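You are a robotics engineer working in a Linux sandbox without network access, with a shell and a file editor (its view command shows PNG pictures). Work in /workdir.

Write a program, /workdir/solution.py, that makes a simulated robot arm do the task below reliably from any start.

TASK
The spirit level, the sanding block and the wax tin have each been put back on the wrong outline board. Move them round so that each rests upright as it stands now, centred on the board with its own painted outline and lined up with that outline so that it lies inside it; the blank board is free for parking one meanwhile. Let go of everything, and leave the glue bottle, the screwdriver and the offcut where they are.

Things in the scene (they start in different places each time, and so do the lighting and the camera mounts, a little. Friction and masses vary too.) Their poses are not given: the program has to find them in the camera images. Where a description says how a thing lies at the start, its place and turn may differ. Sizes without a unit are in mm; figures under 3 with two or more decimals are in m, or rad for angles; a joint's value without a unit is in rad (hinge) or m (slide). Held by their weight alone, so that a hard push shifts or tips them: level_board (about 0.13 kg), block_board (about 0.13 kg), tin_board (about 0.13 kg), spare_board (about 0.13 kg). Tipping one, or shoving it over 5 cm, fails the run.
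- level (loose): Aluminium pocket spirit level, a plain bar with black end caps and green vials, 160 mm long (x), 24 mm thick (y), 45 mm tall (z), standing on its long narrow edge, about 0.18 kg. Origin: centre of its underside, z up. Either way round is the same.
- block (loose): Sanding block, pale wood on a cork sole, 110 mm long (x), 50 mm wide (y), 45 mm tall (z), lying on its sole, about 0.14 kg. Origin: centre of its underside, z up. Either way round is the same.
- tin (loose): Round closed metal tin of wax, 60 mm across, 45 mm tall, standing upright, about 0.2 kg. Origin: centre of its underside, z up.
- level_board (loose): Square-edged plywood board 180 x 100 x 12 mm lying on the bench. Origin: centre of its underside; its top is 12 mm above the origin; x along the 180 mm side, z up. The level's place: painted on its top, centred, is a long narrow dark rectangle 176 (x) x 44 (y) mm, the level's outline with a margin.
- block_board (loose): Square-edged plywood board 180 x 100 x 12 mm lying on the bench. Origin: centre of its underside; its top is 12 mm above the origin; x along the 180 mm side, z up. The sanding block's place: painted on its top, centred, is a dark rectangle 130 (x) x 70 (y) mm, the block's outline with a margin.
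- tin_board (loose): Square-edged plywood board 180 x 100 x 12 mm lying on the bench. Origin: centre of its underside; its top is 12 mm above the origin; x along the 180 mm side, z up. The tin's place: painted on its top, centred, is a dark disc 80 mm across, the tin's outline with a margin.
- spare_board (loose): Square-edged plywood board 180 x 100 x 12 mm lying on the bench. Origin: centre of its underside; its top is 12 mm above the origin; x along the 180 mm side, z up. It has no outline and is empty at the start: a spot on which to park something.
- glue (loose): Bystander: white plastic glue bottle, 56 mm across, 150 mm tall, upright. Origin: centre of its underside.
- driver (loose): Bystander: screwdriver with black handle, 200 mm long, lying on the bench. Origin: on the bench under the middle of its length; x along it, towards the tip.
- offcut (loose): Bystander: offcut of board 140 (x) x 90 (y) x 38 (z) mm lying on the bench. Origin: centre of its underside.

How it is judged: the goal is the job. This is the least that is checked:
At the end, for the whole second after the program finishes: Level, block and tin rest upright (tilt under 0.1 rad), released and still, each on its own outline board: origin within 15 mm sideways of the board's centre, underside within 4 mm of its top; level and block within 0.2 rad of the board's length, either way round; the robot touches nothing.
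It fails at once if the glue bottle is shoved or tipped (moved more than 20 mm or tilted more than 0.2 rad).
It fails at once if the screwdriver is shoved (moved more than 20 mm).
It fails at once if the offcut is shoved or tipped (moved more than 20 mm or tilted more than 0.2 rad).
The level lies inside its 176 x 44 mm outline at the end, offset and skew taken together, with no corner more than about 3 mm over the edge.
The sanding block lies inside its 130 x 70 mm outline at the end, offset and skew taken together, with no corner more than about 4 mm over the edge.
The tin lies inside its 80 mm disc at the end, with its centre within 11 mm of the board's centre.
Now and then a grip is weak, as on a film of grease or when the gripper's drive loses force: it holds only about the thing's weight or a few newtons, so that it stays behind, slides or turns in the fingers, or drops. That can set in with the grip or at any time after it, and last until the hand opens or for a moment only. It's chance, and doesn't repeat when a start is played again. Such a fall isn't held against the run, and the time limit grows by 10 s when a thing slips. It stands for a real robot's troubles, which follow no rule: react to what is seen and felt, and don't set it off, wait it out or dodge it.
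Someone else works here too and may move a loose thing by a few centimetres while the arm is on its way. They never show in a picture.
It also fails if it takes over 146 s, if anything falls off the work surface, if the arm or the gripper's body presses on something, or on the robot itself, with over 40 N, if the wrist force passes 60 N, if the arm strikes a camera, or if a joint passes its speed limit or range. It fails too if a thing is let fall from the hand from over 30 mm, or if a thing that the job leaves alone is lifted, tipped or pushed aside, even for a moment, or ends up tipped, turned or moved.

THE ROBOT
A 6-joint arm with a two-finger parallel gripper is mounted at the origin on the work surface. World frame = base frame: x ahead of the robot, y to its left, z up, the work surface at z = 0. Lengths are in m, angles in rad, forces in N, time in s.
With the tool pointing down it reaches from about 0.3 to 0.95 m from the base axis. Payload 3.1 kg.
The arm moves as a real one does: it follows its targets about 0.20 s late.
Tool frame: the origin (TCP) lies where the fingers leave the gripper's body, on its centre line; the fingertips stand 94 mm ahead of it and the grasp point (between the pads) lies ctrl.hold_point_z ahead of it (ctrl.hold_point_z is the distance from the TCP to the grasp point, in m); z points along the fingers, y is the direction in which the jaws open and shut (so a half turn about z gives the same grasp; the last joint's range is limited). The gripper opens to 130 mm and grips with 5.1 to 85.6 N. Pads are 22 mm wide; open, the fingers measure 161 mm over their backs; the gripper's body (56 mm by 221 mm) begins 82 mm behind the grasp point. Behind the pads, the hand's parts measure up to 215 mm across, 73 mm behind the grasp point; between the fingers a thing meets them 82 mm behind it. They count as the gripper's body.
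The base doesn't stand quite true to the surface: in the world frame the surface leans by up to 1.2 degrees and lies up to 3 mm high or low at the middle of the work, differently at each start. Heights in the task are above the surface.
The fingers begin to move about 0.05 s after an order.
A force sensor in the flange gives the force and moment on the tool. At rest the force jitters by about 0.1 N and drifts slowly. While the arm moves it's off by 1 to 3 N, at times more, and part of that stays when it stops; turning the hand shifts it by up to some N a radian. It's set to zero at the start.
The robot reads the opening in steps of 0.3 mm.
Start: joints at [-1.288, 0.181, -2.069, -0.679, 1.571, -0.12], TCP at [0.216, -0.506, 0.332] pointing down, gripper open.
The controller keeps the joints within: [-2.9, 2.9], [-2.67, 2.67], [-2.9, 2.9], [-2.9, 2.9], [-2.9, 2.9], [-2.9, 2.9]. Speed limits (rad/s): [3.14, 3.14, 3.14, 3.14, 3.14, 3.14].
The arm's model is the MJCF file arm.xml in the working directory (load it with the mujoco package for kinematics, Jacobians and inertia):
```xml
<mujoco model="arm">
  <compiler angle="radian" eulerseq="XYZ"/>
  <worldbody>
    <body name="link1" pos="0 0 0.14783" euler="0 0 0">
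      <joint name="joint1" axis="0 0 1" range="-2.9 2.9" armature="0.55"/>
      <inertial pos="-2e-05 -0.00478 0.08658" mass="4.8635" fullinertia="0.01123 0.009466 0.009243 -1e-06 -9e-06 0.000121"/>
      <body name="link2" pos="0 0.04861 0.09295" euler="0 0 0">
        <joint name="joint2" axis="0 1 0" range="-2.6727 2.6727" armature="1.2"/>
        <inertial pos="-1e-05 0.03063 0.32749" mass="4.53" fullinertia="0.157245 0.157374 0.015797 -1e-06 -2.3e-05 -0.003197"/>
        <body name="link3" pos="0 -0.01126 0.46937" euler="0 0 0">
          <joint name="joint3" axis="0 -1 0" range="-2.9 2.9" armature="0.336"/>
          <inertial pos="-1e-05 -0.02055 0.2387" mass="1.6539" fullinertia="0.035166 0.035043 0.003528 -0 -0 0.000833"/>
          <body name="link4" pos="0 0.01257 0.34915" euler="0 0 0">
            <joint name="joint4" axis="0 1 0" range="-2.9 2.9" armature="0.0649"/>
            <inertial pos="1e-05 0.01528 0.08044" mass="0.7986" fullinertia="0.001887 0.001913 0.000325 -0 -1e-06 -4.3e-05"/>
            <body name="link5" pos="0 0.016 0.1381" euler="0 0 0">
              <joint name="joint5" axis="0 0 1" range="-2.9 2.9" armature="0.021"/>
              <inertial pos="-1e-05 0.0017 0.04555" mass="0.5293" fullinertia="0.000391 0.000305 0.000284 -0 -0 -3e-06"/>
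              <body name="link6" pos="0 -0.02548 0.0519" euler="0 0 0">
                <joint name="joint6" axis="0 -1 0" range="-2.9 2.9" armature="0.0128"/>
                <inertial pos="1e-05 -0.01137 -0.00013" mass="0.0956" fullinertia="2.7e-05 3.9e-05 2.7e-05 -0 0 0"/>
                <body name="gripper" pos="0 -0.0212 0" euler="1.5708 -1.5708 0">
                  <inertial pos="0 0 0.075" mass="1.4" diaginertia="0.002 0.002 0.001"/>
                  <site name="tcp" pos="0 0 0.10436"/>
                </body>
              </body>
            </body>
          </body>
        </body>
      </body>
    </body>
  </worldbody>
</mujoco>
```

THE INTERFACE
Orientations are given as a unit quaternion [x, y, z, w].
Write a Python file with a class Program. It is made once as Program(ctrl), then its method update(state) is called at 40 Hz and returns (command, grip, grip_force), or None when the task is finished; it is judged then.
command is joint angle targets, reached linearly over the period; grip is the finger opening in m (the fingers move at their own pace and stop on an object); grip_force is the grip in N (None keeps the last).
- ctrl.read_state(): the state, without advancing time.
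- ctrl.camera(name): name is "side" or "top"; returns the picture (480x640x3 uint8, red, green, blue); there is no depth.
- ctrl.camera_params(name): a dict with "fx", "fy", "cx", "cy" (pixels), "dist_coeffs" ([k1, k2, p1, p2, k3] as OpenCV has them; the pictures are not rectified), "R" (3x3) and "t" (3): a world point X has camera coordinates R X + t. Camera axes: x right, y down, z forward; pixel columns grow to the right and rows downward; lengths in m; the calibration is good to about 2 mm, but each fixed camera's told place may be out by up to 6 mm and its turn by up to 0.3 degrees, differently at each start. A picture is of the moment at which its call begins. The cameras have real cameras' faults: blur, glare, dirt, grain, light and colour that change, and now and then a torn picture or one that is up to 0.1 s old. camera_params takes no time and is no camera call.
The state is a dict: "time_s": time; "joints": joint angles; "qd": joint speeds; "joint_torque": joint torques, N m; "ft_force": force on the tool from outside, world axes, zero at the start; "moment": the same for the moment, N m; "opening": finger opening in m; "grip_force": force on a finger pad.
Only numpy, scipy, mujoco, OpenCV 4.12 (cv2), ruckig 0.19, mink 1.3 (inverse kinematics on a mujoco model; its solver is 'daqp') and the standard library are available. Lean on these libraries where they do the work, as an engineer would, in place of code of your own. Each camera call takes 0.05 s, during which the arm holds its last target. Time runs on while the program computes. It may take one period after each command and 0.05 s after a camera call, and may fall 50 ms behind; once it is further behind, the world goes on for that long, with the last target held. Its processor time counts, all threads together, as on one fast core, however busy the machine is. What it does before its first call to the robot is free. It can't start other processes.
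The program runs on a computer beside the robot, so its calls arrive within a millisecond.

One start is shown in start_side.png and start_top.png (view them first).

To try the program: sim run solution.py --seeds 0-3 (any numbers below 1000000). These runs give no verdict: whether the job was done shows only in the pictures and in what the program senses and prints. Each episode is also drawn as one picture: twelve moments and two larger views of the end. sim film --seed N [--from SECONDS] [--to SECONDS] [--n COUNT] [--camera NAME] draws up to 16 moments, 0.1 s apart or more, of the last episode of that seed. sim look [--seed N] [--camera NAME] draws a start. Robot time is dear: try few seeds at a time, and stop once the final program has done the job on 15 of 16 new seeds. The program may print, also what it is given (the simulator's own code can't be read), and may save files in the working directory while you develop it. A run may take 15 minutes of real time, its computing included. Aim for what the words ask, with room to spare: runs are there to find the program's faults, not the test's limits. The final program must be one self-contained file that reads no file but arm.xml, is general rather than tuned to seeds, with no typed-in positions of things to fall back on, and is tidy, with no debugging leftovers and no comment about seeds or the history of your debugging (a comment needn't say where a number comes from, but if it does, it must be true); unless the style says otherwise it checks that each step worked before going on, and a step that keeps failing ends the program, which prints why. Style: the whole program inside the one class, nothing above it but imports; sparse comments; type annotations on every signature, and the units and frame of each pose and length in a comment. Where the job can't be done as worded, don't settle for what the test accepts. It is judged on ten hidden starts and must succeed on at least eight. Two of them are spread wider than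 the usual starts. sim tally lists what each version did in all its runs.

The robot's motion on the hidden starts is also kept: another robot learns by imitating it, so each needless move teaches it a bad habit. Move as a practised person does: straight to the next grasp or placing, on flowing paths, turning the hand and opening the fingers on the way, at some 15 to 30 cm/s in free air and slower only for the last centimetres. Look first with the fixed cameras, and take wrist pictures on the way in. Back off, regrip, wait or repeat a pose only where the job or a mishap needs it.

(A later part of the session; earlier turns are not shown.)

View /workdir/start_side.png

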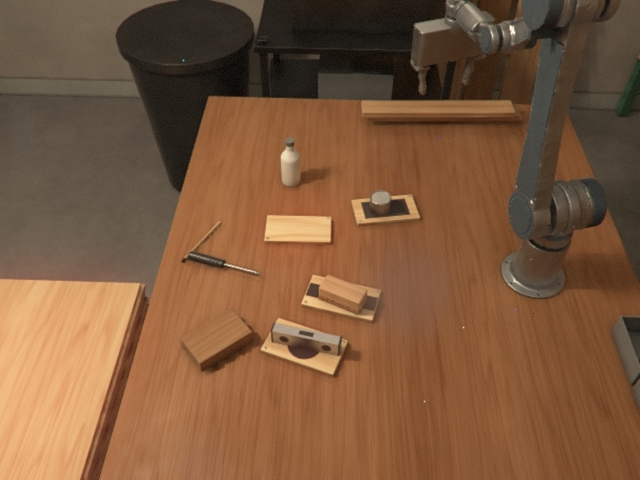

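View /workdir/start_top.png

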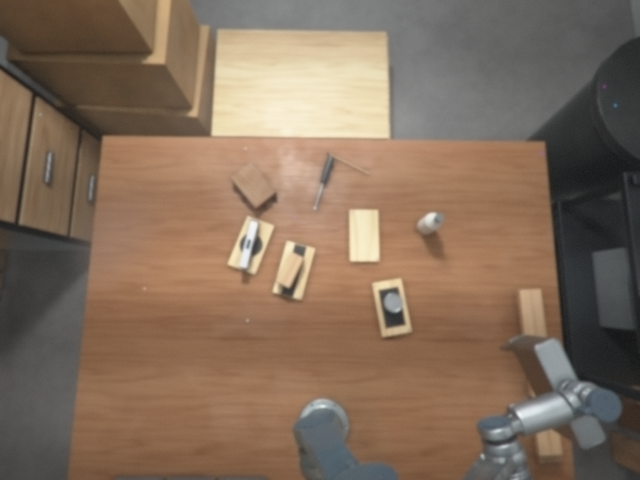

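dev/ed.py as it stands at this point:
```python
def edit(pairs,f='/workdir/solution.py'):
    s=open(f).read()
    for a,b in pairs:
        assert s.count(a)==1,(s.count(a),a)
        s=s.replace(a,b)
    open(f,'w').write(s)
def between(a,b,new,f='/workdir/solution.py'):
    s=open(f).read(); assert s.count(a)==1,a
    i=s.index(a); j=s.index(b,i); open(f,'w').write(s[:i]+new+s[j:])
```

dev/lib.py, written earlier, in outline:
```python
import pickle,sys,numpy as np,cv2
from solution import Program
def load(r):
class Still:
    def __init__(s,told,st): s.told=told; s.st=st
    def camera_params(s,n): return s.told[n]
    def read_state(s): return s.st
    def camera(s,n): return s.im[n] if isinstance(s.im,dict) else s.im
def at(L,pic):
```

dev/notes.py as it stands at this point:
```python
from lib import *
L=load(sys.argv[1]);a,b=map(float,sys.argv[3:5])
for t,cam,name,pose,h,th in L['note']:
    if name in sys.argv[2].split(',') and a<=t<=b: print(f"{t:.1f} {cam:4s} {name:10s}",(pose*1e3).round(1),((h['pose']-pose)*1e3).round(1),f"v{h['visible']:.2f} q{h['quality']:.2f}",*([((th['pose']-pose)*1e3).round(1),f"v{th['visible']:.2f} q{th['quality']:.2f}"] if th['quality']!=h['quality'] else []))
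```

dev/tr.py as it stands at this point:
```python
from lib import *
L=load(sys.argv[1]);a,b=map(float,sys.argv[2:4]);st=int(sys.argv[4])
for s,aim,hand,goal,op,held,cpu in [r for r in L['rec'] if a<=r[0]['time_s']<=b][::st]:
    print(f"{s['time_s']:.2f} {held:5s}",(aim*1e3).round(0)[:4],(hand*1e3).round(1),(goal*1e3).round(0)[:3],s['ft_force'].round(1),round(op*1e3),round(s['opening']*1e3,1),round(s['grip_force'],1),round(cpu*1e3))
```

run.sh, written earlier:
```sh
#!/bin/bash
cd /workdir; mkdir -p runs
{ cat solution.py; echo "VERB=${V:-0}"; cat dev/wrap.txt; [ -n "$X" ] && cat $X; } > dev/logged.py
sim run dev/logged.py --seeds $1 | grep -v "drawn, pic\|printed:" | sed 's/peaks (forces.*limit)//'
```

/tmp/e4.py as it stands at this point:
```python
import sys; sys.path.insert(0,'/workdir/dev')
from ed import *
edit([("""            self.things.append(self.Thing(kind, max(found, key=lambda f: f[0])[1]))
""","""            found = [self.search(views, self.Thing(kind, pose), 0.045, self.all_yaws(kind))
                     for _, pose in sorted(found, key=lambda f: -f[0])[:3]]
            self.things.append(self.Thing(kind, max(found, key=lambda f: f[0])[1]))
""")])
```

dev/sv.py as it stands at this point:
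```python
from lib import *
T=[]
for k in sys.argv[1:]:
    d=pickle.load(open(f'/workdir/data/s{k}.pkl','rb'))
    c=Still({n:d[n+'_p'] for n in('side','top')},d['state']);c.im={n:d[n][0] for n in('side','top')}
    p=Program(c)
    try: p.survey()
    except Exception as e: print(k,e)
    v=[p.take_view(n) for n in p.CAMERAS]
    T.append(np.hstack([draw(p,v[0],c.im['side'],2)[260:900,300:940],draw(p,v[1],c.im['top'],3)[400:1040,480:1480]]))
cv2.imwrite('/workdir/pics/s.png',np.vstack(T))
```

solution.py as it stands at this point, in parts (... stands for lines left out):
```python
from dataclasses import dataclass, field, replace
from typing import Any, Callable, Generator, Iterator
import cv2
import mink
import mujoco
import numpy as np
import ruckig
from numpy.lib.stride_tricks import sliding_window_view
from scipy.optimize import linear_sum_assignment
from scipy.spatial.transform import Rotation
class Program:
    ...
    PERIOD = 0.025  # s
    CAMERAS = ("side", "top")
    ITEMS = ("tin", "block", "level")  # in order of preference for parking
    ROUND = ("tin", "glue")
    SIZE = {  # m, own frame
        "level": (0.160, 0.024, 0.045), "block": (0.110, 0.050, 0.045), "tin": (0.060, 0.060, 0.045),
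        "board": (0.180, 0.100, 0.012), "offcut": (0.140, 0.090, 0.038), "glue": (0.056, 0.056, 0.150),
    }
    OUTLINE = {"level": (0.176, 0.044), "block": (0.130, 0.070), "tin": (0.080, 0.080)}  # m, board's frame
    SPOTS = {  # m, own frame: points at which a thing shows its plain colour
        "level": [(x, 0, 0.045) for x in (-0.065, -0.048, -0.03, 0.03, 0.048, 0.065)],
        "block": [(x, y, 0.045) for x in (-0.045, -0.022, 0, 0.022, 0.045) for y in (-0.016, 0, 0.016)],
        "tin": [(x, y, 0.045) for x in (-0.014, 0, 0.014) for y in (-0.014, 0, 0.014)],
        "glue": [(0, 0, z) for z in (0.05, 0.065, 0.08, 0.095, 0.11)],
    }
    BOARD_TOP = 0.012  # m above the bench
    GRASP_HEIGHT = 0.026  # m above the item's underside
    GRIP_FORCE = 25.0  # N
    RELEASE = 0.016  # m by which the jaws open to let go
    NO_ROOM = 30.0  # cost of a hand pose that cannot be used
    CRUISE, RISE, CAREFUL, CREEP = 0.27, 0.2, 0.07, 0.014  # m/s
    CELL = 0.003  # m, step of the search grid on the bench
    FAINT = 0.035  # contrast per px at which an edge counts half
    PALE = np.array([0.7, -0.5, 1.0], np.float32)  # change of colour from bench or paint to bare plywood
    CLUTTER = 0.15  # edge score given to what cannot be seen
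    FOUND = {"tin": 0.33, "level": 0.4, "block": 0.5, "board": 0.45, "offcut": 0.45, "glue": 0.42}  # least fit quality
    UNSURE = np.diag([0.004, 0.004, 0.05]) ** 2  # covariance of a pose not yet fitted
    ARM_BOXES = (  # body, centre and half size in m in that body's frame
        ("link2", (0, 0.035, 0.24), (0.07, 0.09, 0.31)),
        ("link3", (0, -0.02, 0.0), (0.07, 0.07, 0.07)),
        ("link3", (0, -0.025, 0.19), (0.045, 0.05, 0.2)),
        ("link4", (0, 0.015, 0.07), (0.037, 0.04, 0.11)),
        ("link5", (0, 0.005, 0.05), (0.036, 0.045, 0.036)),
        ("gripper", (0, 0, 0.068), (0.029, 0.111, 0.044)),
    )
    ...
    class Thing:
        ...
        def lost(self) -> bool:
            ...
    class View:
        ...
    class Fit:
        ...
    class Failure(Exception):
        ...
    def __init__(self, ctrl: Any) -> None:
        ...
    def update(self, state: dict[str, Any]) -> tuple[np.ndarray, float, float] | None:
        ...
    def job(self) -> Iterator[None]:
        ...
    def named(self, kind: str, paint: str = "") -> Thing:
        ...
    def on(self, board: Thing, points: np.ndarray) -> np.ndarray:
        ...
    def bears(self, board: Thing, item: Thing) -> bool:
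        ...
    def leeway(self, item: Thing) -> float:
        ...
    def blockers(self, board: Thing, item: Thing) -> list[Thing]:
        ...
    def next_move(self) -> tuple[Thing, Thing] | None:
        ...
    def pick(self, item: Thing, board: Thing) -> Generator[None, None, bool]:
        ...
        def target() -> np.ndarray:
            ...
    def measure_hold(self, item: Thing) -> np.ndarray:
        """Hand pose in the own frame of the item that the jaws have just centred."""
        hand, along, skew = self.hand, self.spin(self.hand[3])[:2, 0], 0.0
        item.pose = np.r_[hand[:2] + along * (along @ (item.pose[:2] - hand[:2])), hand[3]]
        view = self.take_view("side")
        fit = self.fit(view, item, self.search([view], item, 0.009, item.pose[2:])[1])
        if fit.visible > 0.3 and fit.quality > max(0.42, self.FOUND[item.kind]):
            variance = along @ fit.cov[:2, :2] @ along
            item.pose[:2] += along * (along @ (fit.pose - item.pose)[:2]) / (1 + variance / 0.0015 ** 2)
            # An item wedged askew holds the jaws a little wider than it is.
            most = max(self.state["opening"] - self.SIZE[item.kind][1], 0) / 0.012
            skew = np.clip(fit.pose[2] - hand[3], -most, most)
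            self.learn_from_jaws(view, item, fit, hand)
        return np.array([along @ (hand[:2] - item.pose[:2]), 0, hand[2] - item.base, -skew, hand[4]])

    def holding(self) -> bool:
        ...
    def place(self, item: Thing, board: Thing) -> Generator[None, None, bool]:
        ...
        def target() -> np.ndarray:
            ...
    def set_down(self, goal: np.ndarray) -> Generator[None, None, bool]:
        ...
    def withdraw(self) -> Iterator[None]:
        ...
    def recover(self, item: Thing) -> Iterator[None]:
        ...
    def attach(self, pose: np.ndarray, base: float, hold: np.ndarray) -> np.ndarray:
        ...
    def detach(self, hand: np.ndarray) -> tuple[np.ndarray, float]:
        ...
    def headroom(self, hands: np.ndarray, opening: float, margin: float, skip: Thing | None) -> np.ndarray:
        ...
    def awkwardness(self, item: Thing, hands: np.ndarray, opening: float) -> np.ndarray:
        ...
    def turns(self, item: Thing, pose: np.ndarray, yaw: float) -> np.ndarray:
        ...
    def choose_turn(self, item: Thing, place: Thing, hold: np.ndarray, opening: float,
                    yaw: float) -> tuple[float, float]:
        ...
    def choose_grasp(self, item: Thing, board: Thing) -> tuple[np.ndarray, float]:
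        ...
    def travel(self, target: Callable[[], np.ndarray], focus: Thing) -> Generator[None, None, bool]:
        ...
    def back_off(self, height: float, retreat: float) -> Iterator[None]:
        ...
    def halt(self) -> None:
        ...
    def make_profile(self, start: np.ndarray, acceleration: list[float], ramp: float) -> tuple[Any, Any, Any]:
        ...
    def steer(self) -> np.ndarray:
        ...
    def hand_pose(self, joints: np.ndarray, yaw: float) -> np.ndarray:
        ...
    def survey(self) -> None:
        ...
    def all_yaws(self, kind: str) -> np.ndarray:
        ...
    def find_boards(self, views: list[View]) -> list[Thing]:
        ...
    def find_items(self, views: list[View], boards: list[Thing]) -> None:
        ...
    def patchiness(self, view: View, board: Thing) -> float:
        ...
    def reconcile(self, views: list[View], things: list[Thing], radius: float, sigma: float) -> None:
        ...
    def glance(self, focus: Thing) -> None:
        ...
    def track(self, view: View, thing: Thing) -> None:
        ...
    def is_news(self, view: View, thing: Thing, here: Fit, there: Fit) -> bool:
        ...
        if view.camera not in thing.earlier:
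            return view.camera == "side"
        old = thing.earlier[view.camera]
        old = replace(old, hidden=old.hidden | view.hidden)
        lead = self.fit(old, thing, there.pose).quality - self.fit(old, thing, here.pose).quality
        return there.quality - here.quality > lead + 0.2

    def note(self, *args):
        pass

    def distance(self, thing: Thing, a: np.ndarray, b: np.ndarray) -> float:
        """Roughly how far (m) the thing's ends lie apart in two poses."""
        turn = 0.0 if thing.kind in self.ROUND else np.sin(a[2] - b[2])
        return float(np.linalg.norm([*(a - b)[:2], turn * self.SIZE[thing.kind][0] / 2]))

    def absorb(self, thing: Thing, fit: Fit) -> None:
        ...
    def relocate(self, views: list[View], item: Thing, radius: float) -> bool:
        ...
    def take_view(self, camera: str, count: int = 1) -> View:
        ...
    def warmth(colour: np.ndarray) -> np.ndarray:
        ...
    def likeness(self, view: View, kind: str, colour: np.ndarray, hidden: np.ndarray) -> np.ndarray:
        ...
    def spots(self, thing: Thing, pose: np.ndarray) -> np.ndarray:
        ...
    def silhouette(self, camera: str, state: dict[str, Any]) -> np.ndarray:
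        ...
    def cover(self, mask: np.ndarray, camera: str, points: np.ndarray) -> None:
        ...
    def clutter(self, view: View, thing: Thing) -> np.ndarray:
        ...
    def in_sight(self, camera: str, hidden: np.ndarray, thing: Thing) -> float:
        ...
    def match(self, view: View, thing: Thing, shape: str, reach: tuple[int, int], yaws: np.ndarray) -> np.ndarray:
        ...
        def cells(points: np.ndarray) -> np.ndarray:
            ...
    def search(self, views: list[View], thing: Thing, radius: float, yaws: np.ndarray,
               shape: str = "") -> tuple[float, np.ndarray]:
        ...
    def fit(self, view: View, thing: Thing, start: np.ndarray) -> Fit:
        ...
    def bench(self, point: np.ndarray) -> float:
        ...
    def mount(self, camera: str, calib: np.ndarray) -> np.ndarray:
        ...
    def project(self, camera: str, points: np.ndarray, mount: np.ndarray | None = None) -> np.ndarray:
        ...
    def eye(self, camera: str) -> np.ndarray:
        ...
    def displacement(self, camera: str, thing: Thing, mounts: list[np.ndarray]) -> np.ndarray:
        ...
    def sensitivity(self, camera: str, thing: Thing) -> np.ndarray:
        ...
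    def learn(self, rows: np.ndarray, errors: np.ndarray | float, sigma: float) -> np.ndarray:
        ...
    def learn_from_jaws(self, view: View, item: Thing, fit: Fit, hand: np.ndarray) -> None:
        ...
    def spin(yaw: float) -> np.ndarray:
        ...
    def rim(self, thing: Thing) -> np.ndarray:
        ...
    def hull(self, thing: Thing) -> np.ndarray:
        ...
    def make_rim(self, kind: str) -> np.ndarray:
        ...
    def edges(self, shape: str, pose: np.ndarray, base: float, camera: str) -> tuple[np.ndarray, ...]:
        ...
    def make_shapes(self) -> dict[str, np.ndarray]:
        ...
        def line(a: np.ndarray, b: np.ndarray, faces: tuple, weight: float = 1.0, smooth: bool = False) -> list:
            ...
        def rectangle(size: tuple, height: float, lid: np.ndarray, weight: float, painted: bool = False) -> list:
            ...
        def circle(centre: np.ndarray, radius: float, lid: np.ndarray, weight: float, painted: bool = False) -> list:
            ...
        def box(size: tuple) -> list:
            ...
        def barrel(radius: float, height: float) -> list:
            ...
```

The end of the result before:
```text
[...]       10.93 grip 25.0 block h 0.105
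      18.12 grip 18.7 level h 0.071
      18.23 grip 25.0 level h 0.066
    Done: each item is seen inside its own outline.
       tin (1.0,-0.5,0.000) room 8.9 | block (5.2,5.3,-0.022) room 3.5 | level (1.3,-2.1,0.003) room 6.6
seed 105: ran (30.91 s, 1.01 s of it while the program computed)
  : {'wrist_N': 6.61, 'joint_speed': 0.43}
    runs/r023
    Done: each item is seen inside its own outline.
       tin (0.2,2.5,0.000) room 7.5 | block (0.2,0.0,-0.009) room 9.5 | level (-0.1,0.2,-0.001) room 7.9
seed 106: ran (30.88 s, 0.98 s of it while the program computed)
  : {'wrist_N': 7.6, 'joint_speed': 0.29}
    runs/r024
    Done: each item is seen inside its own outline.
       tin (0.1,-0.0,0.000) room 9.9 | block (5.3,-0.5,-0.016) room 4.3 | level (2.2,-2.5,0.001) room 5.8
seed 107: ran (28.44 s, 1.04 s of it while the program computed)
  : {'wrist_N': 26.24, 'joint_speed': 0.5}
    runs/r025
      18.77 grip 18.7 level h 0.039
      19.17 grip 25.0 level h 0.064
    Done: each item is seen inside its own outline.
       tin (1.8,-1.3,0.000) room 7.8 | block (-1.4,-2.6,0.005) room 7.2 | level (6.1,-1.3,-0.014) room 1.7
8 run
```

```bash
cd /workdir; python - <<'E'
import sys; sys.path.insert(0,'dev')
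from ed import *
edit([("    def note(self, *args):\n        pass\n\n","")])
E
cat > dev/closing.py <<'E'
from lib import *
for r in range(10,26):
  L=load(r); R=L['rec']; s=f'{r}'
  last=L['pic'][-1]; pe,_=at(L,last)
  for name in('block','level'):
    i=max(i for i in range(1,len(R)) if R[i][5]==name and R[i-1][5]!=name); t0=R[i][0]['time_s']; h=R[i][2]
    j=max(j for j in range(1,len(R)) if R[j][5]!=name and R[j-1][5]==name); h2=R[j][2]
    k=next(k for k,p in enumerate(L['pic']) if p[1]['time_s']>=t0-1e-3)
    def meas(k,hand,srch):
        n,st,im,_,things,held=L['pic'][k]
        p,v=at(L,(n,st,im,last[3],things,''));t=p.named(name)
        if srch: t.pose=np.r_[hand[:2],hand[3]]
        f=p.fit(v,t,p.search([v],t,.009,t.pose[2:])[1])
        return ((f.pose[:2]-hand[:2])@p.spin(hand[3])[:2,:2]*1e3).round(1),f,n
    pre=[m[0] for m in (meas(q,h,0) for q in range(6,k,3)) if m[1].visible>.9 and m[2]=='side'][-1]
    c=meas(k,h,1)
    post=((pe.named(name).pose[:2]-h2[:2])@pe.spin(h2[3])[:2,:2]*1e3).round(1)
    s+=f" | {name} pre {pre} close {c[0]} v{c[1].visible:.2f} post {post}"
  print(s)
E
python dev/closing.py
```

```text
10 | block pre [-4.4  7. ] close [-3.2 -1.3] v0.60 post [-1.9  0.7] | level pre [-1.7  0.4] close [-1.4 -0.5] v0.57 post [-0.7 -0.2]
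11 | block pre [-0.8  0.7] close [-1.   1.6] v0.60 post [-0.  -0.5] | level pre [-1.3  1.3] close [-1.2 -1. ] v0.36 post [ 0.8 -1.9]
12 | block pre [-1.8  1.8] close [-1.5 -1. ] v0.62 post [-2.5 -0.3] | level pre [-2.1  0.3] close [-2.2 -0.8] v0.59 post [-1.9 -1.1]
13 | block pre [-0.4 -1.2] close [-0.6  0.1] v0.47 post [-1.1  0.1] | level pre [-0.6  0.1] close [-0.5 -1.4] v0.51 post [-0.3 -0.5]
14 | block pre [28.2 -3.5] close [6.1 1.9] v0.45 post [29.4  0.2] | level pre [-24.3  -0.3] close [-8.1  3.7] v0.43 post [-23.9  -0.1]
15 | block pre [0.3 1.2] close [ 0.2 -1.2] v0.58 post [0.6 1. ] | level pre [-0.9  0.2] close [-0.8  0.2] v0.49 post [-0.8 -0. ]
16 | block pre [-1.5  1.5] close [-0.7  0.6] v0.50 post [-0.7  2.3] | level pre [-0.6  1. ] close [-0.4 -0.1] v0.53 post [-1.3 -1.8]
17 | block pre [-0.4  0.8] close [-1.5  3.5] v0.61 post [-0.9  0.6] | level pre [-1.1  0.1] close [-1.2 -0.7] v0.50 post [-1.  -0.8]
18 | block pre [-3.6  3.3] close [-2.5 -0.4] v0.54 post [-3.2  1.2] | level pre [-1.1  3. ] close [-1.1 -0.6] v0.57 post [-0.4 -0.3]
19 | block pre [-2.  -1.1] close [-4.1  3.1] v0.44 post [-4.8  1.5] | level pre [-1.5  1.6] close [-1.4  0. ] v0.62 post [-1.1 -0.1]
20 | block pre [ 0.7 -0.1] close [0.7 0.8] v0.58 post [0.9 1.1] | level pre [0.4 0. ] close [ 0.6 -0.6] v0.62 post [-0.7 -0.1]
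21 | block pre [-1.6  1.3] close [-4.4  5.1] v0.41 post [2.8 0.3] | level pre [-1.1  0.7] close [-0.8 -1. ] v0.49 post [-1.4 -1. ]
22 | block pre [ 1.8 -2.4] close [-2.4  0.3] v0.38 post [5.  0.8] | level pre [-0.7  1.2] close [-0.9  0.1] v0.60 post [-0.9 -0.9]
23 | block pre [ 1.2 -2.8] close [3.  2.2] v0.47 post [1.6 1.3] | level pre [ 0.6 -1. ] close [0.7 0.3] v0.55 post [0.7 0.4]
24 | block pre [-1.7  2.7] close [-0.3  2.8] v0.38 post [3.1 0.3] | level pre [-0.3  0.7] close [-0.6 -0.1] v0.50 post [ 0.7 -1.2]
25 | block pre [0.3 2.8] close [3.7 5.6] v0.49 post [1.  0.7] | level pre [-0.8  1.1] close [-0.7 -0.7] v0.63 post [ 2.1 -3. ]
```

```bash
cd /workdir; cat > /tmp/e6.py <<'E'
import sys; sys.path.insert(0,'/workdir/dev')
from ed import *
edit([("""            variance = along @ fit.cov[:2, :2] @ along
            item.pose[:2] += along * (along @ (fit.pose - item.pose)[:2]) / (1 + variance / 0.0015 ** 2)
""","")])
E
python /tmp/e6.py
cat > dev/x_move.txt <<'E'

Logged=Program
class Program(Logged):
    frozen=None
    def track(s,view,t):
        if t is not s.frozen: super().track(view,t)
    def travel(s,target,focus):
        rng=np.random.default_rng(int(abs(focus.pose[0])*1e6))
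        s.count=getattr(s,'count',0)+1
        if not focus.earlier or s.count>10: return (yield from super().travel(target,focus))
        a=rng.uniform(0,6.28); true=focus.pose.copy()
        d=np.r_[rng.uniform(.02,.045)*np.array([np.cos(a),np.sin(a)]),0 if focus.kind=='tin' else rng.uniform(-.3,.3)]
        D=rng.choice([.15,.08,.03])
        r0=s.rim(focus)[[0,8,16]]; focus.pose=true+d; r1=s.rim(focus)[[0,8,16]]
        for c,v in focus.earlier.items():
            M=cv2.getAffineTransform(s.project(c,r0).astype('f4'),s.project(c,r1).astype('f4'))
            focus.earlier[c]=replace(v,colour=cv2.warpAffine(v.colour,M,(640,480)))
        s.frozen=focus
        def tg():
            g=target()
            if s.frozen and np.linalg.norm(s.hand[:2]-g[:2])<D:
                s.frozen=None; s.backlog.clear(); print(f"  {s.state['time_s']:.1f} INJECT {focus.kind}{focus.paint} D {D} z {s.hand[2]:.3f}",(d*1e3).round())
            return g
        r=yield from super().travel(tg,focus); s.frozen=None
        e=(focus.pose-true)*1e3
        print(f"  {s.state['time_s']:.1f}   end {r} belief error",e.round(), 'MISSED' if np.abs(e[:2]).max()>7 else '')
        return r
E
X=dev/x_move.txt dev/run.sh 108-111 | grep -v "^        at"
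```

```text
seed 108: ran (42.11 s, 1.21 s of it while the program computed)
  : {'wrist_N': 59.26, 'joint_speed': 0.26}
    runs/r027
      3.7 INJECT tin D 0.08 z 0.100 [-21. -37.   0.]
    The tin has moved.
      5.2   end True belief error [ 1. -0.  0.] 
      7.1 INJECT board D 0.15 z 0.072 [-20.  -6.  62.]
    The board has moved.
      8.1   end True belief error [ 0.  1. -2.] 
      11.6 INJECT block D 0.15 z 0.088 [  6.  37. -10.]
      12.7   end False belief error [  5.  36. -10.] MISSED
    The block is not where it was expected.
      12.7 recover block at [ 0.554  0.412 -0.205]
      15.2 found [ 0.549  0.375 -0.192] 0.012
      15.2 block->block
      19.0 INJECT boardblock D 0.08 z 0.072 [ -3.  21. -94.]
      19.5   end True belief error [ -3.  21. -94.] MISSED
      20.3 level->level
    The block board has moved.
      22.0 INJECT level D 0.03 z 0.086 [ -38.  -21. -194.]
    The level has moved.
      23.6   end True belief error [-0.  1.  6.] 
      25.8 INJECT boardlevel D 0.15 z 0.088 [  26.  -11. -228.]
    The level board has moved.
      27.0   end True belief error [-0. -0. -2.] 
      27.8 block->block
      29.2 INJECT block D 0.15 z 0.087 [ 11. -38.   6.]
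      30.1   end False belief error [ 11. -38.   6.] MISSED
    The block is not where it was expected.
      30.1 recover block at [0.461 0.041 0.162]
      30.6 found [0.449 0.078 0.163] 0.012
      30.6 block->block
      32.1 INJECT boardblock D 0.15 z 0.039 [ -18.  -24. -150.]
    The block board has moved.
      33.5   end True belief error [-0. -0. -3.] 
      34.2 tin->tin
    Done: each item is seen inside its own outline.
       tin (1.0,-2.2,0.000) room 7.6 | block (-0.9,0.2,0.022) room 8.6 | level (1.4,-1.8,-0.009) room 6.5
seed 109: ran (40.83 s, 1.23 s of it while the program computed)
  : {'wrist_N': 25.15, 'joint_speed': 0.25}
    runs/r029
      5.4 INJECT tin D 0.08 z 0.088 [34. 17.  0.]
    The tin has moved.
      7.0   end True belief error [ 0. -1.  0.] 
      9.4 INJECT board D 0.08 z 0.086 [ 21.  10. 264.]
    The board has moved.
      10.6   end True belief error [ 0.  4. 58.] 
      12.3 INJECT block D 0.15 z 0.088 [ -18.   29. -156.]
      13.1   end False belief error [ -16.   29. -156.] MISSED
    The block is not where it was expected.
      13.1 recover block at [ 0.631  0.232 -0.288]
      15.5 found [ 0.648  0.202 -0.111] 0.012
      15.5 block->block
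      19.0 INJECT boardblock D 0.15 z 0.072 [  0.  32. 274.]
    The block board has moved.
      20.2   end True belief error [ 0. -0.  2.] 
      21.0 level->level
      24.1 INJECT level D 0.15 z 0.088 [ -2.  24. -72.]
    The level has moved.
      26.1   end True belief error [-1.  3. -7.] 
      29.3 INJECT boardlevel D 0.08 z 0.074 [ 21.  38. -57.]
    The level board has moved.
      30.3   end True belief error [-0.  1.  5.] 
      31.1 tin->tin
      32.3 INJECT tin D 0.15 z 0.086 [ 35. -14.   0.]
    The tin has moved.
      34.2   end True belief error [1. 1. 0.] 
      36.4 INJECT boardtin D 0.15 z 0.071 [ 13. -36.  16.]
    The tin board has moved.
      37.6   end True belief error [-0.  0. -2.] 
    Done: each item is seen inside its own outline.
       tin (-0.8,1.0,0.000) room 8.7 | block (1.5,-3.9,-0.012) room 5.4 | level (1.6,0.8,0.005) room 6.4
seed 110: ran (39.54 s, 1.22 s of it while the program computed)
  : {'wrist_N': 38.73, 'joint_speed': 0.39}
    runs/r028
      4.7 INJECT tin D 0.08 z 0.090 [27. -8.  0.]
    The tin has moved.
      6.5   end True belief error [-1. -1.  0.] 
      7.8 INJECT board D 0.15 z 0.074 [ 38.   9. 214.]
    The board has moved.
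      9.0   end True belief error [-0.  0.  1.] 
      12.0 INJECT block D 0.08 z 0.087 [  0. -27.  26.]
      12.5   end False belief error [  4. -26.  26.] MISSED
    The block is not where it was expected.
      12.5 recover block at [ 0.555 -0.038  0.097]
      15.0 found [ 0.557 -0.01   0.079] 0.012
      15.0 block->block
      17.52 grip 18.7 block h 0.039
      17.67 grip 25.0 block h 0.042
      18.5 INJECT boardblock D 0.08 z 0.073 [  15.  -19. -230.]
    The block board has moved.
      19.6   end True belief error [-0.  0.  0.] 
      20.1 level->level
      22.2 INJECT level D 0.15 z 0.088 [   9.  -21. -113.]
    The level has moved.
      23.9   end True belief error [-0.  1.  2.] 
      25.4 INJECT boardlevel D 0.15 z 0.072 [  20.   12. -176.]
    The level board has moved.
      26.6   end True belief error [ 1. -0.  3.] 
      27.3 tin->tin
      29.8 INJECT tin D 0.03 z 0.086 [18. 24.  0.]
      30.1   end False belief error [17. 24.  0.] MISSED
    The tin is not where it was expected.
      30.1 recover tin at [ 0.537  0.464 -1.169]
      30.6 found [0.521 0.441 0.   ] 0.012
      30.6 tin->tin
      34.9 INJECT boardtin D 0.15 z 0.086 [-39. -19. 292.]
    The tin board has moved.
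      36.3   end True belief error [-0. -0.  1.] 
    Done: each item is seen inside its own outline.
       tin (2.5,-1.2,0.000) room 7.3 | block (1.0,-2.3,-0.011) room 7.1 | level (0.1,-1.2,-0.005) room 7.9
seed 111: ran (35.86 s, 1.16 s of it while the program computed)
  : {'wrist_N': 25.53, 'joint_speed': 0.37}
    runs/r026
      2.3 INJECT tin D 0.08 z 0.163 [-35. -20.   0.]
    The tin has moved.
      4.4   end True belief error [ 0. -1.  0.] 
      8.3 INJECT board D 0.03 z 0.071 [-41.  13. -69.]
      8.6   end True belief error [-41.  13. -69.] MISSED
    The board has moved.
      11.7 INJECT block D 0.08 z 0.087 [ -26.    4. -149.]
    The block has moved.
      13.5   end True belief error [-1.  3. -3.] 
      15.3 INJECT boardblock D 0.08 z 0.072 [ 35.  -5. -95.]
    The block board has moved.
      16.4   end True belief error [ 1. -0. -1.] 
      19.8 INJECT level D 0.08 z 0.088 [ -14.   39. -183.]
      20.3   end False belief error [ -14.   39. -183.] MISSED
    The level is not where it was expected.
      20.3 recover level at [ 0.686  0.088 -0.025]
      20.8 found [0.704 0.048 0.158] 0.012
      20.8 level->level
      23.8 INJECT boardlevel D 0.08 z 0.071 [ -21.   13. -232.]
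    The level board has moved.
      25.0   end True belief error [ 0.  0. -2.] 
      25.6 tin->tin
      28.1 INJECT tin D 0.03 z 0.087 [-18. -17.   0.]
    The tin has moved.
      29.7   end True belief error [-1.  2.  0.] 
      31.5 INJECT boardtin D 0.15 z 0.074 [-31.  -8. 238.]
    The tin board has moved.
      32.5   end True belief error [-1. -0.  2.] 
    Done: each item is seen inside its own outline.
       tin (1.0,-0.5,0.000) room 8.9 | block (-2.0,-4.8,-0.006) room 4.8 | level (0.8,-3.0,-0.013) room 6.0
4 run
```

```bash
cd /workdir; for a in "27 block 11.3 12.8" "27 block 29 30.2" "29 block 12 13.2" "28 block 11.7 12.6" "28 tin 29.5 30.2" "26 level 19.5 20.4" "27 boardblock 18.7 19.7"; do echo $a; python dev/notes.py $a; done; python dev/tr.py 27 12.0 13.0 1
cat > /tmp/m.py <<'E'
import sys; sys.path.insert(0,'/workdir/dev')
from lib import *
T=[]
for r,name,t0,t1 in[(27,'block',11.5,12.7),(27,'block',29.1,30.1),(29,'block',12.2,13.1),(28,'block',11.9,12.5),(26,'level',19.6,20.3),(27,'boardblock',18.8,19.6)]:
  L=load(r)
  for pic in [p for p in L['pic'] if t0<=p[1]['time_s']<=t1][-2:]:
    p,v=at(L,pic);t=next(t for t in p.things if t.kind+t.paint==name)
    u=p.project(v.camera,np.r_[t.pose[:2],.03]);c=cv2.getRectSubPix(draw(p,v,pic[2],4,[t]),(448,448),tuple(map(float,u*4)))
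    cv2.putText(c,f"{r} {pic[1]['time_s']:.1f} z{p.hand[2]:.3f}",(5,18),0,.55,(0,255,255));T.append(c)
while len(T)%4:T.append(T[0]*0)
cv2.imwrite('/workdir/pics/s.png',np.vstack([np.hstack(T[i:i+4]) for i in range(0,len(T),4)]))
E
python /tmp/m.py
```

View /workdir/pics/s.png

```text
27 block 11.3 12.8
11.9 side block      [ 553.7  411.8 -205. ] [-1.8  2.4 68.5] v0.88 q0.33 [ -6.9 -36.7  23.9] v0.68 q0.59
12.1 side block      [ 553.7  411.8 -205. ] [-1.7  2.5 70.3] v0.78 q0.29 [-48.3 -26.7 -72.4] v0.68 q0.45
12.2 side block      [ 553.7  411.8 -205. ] [-1.5  0.8 25.8] v0.53 q0.28 [-54.3 -32.4 260.7] v0.69 q0.29
12.6 side block      [ 553.7  411.8 -205. ] [ -1.   -2.2 -39.8] v0.38 q0.29 [ -6.4 -35.5  39.1] v0.38 q0.63
27 block 29 30.2
29.6 top  block      [460.6  40.6 162.2] [-6.7  8.2 95.3] v0.33 q0.36 [-36.3 -18.1  54.6] v0.68 q0.40
30.0 side block      [460.6  40.8 162.2] [ 2.2  2.3 -4.8] v0.47 q0.29 [-11.6  38.2 -43.5] v0.76 q0.54
29 block 12 13.2
12.5 side block      [ 630.5  231.7 -287.7] [ -1.9  -0.1 -72.7] v1.00 q0.17 [ 15.9 -25.9 154.2] v0.92 q0.44
13.0 side block      [ 630.5  231.7 -287.7] [  2.4  -0.2 -47.5] v0.59 q0.20 [-30.3 -26.1 220. ] v0.58 q0.46
28 block 11.7 12.6
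12.2 side block      [555.1 -37.5  96.9] [ 3.   7.4 52.7] v0.57 q0.42 [  45.7   28.3 -137.8] v0.58 q0.47
28 tin 29.5 30.2
30.0 side tin        [  536.6   463.8 -1168.8] [0.7 0.3 0. ] v0.56 q0.16 [-17.1 -24.6   0. ] v0.49 q0.62
26 level 19.5 20.4
20.2 side level      [686.   87.6 -25.1] [  5.3  -0.7 -39.9] v0.60 q0.14 [ 14.2 -39.2 181. ] v0.53 q0.78
27 boardblock 18.7 19.7
19.2 side boardblock [446.9  76.3 174.1] [-3.4  5.5 73.8] v0.56 q0.39 [  3.7 -20.   96.1] v0.28 q0.90
12.01       [ 553.  404.   87. -235.] [ 550.7  364.3   88.2 -307.6    0.4] [554. 412.  87.] [-0.4  0.  -0.4] 90 89.9 0.0 5
12.03       [ 553.  408.   87. -220.] [ 550.7  369.7   88.2 -299.5    0.3] [554. 412.  87.] [-1.1 -0.4 -0.3] 90 89.9 0.0 11
12.06       [ 553.  411.   87. -210.] [ 550.7  374.7   88.2 -291.4    0.3] [554. 412.  87.] [-1.1 -1.   0.1] 90 89.9 0.0 19
12.13       [ 553.  411.   87. -208.] [ 550.6  388.4   88.2 -265.7    0.5] [554. 412.  87.] [-1.1  0.7 -0.1] 90 89.9 0.0 5
12.16       [ 554.  412.   87. -205.] [ 550.6  392.1   88.2 -257.7    0.5] [554. 412.  87.] [-1.  -0.6 -0.2] 90 89.9 0.0 9
12.18       [ 554.  412.   86. -205.] [ 550.8  395.4   88.2 -250.2    0.5] [554. 412.  38.] [-1.  -0.7 -0.7] 90 89.9 0.0 18
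12.26       [ 554.  412.   85. -205.] [ 551.3  403.    87.9 -231.6    0.8] [554. 412.  38.] [-0.  -0.1 -0.2] 90 89.9 0.0 6
12.28       [ 554.  412.   83. -205.] [ 551.6  404.7   87.8 -226.9    0.6] [554. 412.  38.] [-0.5 -0.9  0.4] 90 89.9 0.0 8
12.31       [ 554.  412.   81. -205.] [ 551.8  406.2   87.7 -223.     0.5] [554. 412.  38.] [-0.2  0.1 -0.5] 90 89.9 0.0 7
12.33       [ 554.  412.   79. -205.] [ 552.1  407.3   87.5 -219.7    0.3] [554. 412.  38.] [-0.2  0.1 -0.3] 90 89.9 0.0 1
12.36       [ 554.  412.   77. -205.] [ 552.4  408.3   87.2 -217.     0. ] [554. 412.  38.] [-0.7  0.5  0.3] 90 89.9 0.0 7
12.38       [ 554.  412.   75. -205.] [ 552.6  409.    86.6 -214.8   -0. ] [554. 412.  38.] [-0.8  0.2  0.4] 90 89.9 0.0 8
12.41       [ 554.  412.   74. -205.] [ 552.7  409.5   85.7 -213.     0.4] [554. 412.  38.] [-0.6 -0.   0.5] 90 89.9 0.0 6
12.43       [ 554.  412.   72. -205.] [ 552.6  409.8   84.4 -211.6    1.4] [554. 412.  38.] [-0.8 -0.9  0.1] 90 89.9 0.0 8
12.46       [ 554.  412.   70. -205.] [ 552.5  409.9   82.9 -210.4    2.2] [554. 412.  38.] [-1.4 -0.9  0. ] 90 89.9 0.0 1
12.48       [ 554.  412.   68. -205.] [ 552.5  410.1   81.4 -209.5    2.7] [554. 412.  38.] [-1.2 -1.3 -0.1] 90 89.9 0.0 1
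12.51       [ 554.  412.   67. -205.] [ 552.5  410.3   79.9 -208.8    2.8] [554. 412.  38.] [-0.4 -0.3 -0.3] 90 89.9 0.0 1
12.53       [ 554.  412.   65. -205.] [ 552.7  410.5   78.5 -208.2    2.6] [554. 412.  38.] [-0.5 -0.4  0.1] 90 89.9 0.0 1
12.56       [ 554.  412.   63. -205.] [ 553.   410.7   77.1 -207.7    2.2] [554. 412.  38.] [-0.6 -1.   0.1] 90 89.9 0.0 1
12.58       [ 554.  412.   61. -205.] [ 553.2  410.9   75.7 -207.3    1.8] [554. 412.  38.] [-0.5 -0.7  0.8] 90 89.9 0.0 1
12.61       [ 554.  412.   58. -205.] [ 553.5  411.1   74.2 -207.     1.5] [554. 412.  38.] [-1.1 -0.4  0.4] 90 89.9 0.0 3
12.63       [ 554.  412.   55. -205.] [ 553.8  411.3   72.8 -206.8    0.9] [554. 412.  87.] [-0.7 -0.4 -0.1] 90 89.9 0.0 19
12.71       [ 554.  412.   71. -205.] [ 556.3  411.8   70.7 -211.7   -9.1] [554. 412. 110.] [-11.3  -2.8  33.2] 90 89.9 17.5 5
12.73       [ 554.  412.   71. -205.] [ 557.2  412.2   70.8 -211.5  -12.2] [554. 412. 110.] [-13.7  -5.7  34.9] 90 90.2 17.7 1
12.76       [ 554.  412.   73. -205.] [ 557.9  412.6   70.8 -211.4  -15. ] [554. 412. 110.] [-13.6  -5.6  40. ] 90 90.2 20.2 1
12.78       [ 554.  412.   74. -205.] [ 558.   412.6   70.9 -211.3  -15.4] [554. 412. 110.] [-11.9  -5.8  35. ] 90 90.2 17.6 1
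12.81       [ 554.  412.   77. -205.] [ 558.   412.6   70.9 -211.3  -15.5] [554. 412. 110.] [-11.4  -5.1  33.8] 90 90.2 17.1 1
12.83       [ 554.  412.   80. -205.] [ 557.9  412.6   71.  -211.1  -15.2] [554. 412. 110.] [-6.4 -2.9 24.1] 90 90.2 12.0 1
12.86       [ 554.  412.   83. -205.] [ 557.8  412.6   71.1 -209.8  -14.3] [554. 412. 110.] [-1.   0.1 13.8] 90 89.9 6.7 1
12.88       [ 554.  412.   87. -205.] [ 557.4  412.4   71.1 -203.8  -12.8] [554. 412. 110.] [1.6 1.8 6.6] 90 89.9 3.4 1
12.91       [ 554.  412.   91. -205.] [ 556.6  412.    71.  -203.8  -10. ] [554. 412. 110.] [0.6 0.5 2.7] 90 89.9 1.6 1
12.93       [ 554.  412.   96. -205.] [ 555.6  411.4   71.1 -203.9   -6.7] [554. 412. 110.] [-0.7 -1.  -2. ] 90 89.9 0.0 1
12.96       [ 554.  412.   99. -205.] [ 554.6  410.9   71.6 -204.2   -3.3] [554. 412. 110.] [-0.8 -0.8 -2.7] 90 89.9 0.0 1
12.98       [ 554.  412.  103. -205.] [ 553.9  410.6   72.9 -204.5   -0.4] [554. 412. 110.] [-1.2 -1.4 -2.8] 90 89.9 0.0 1
```

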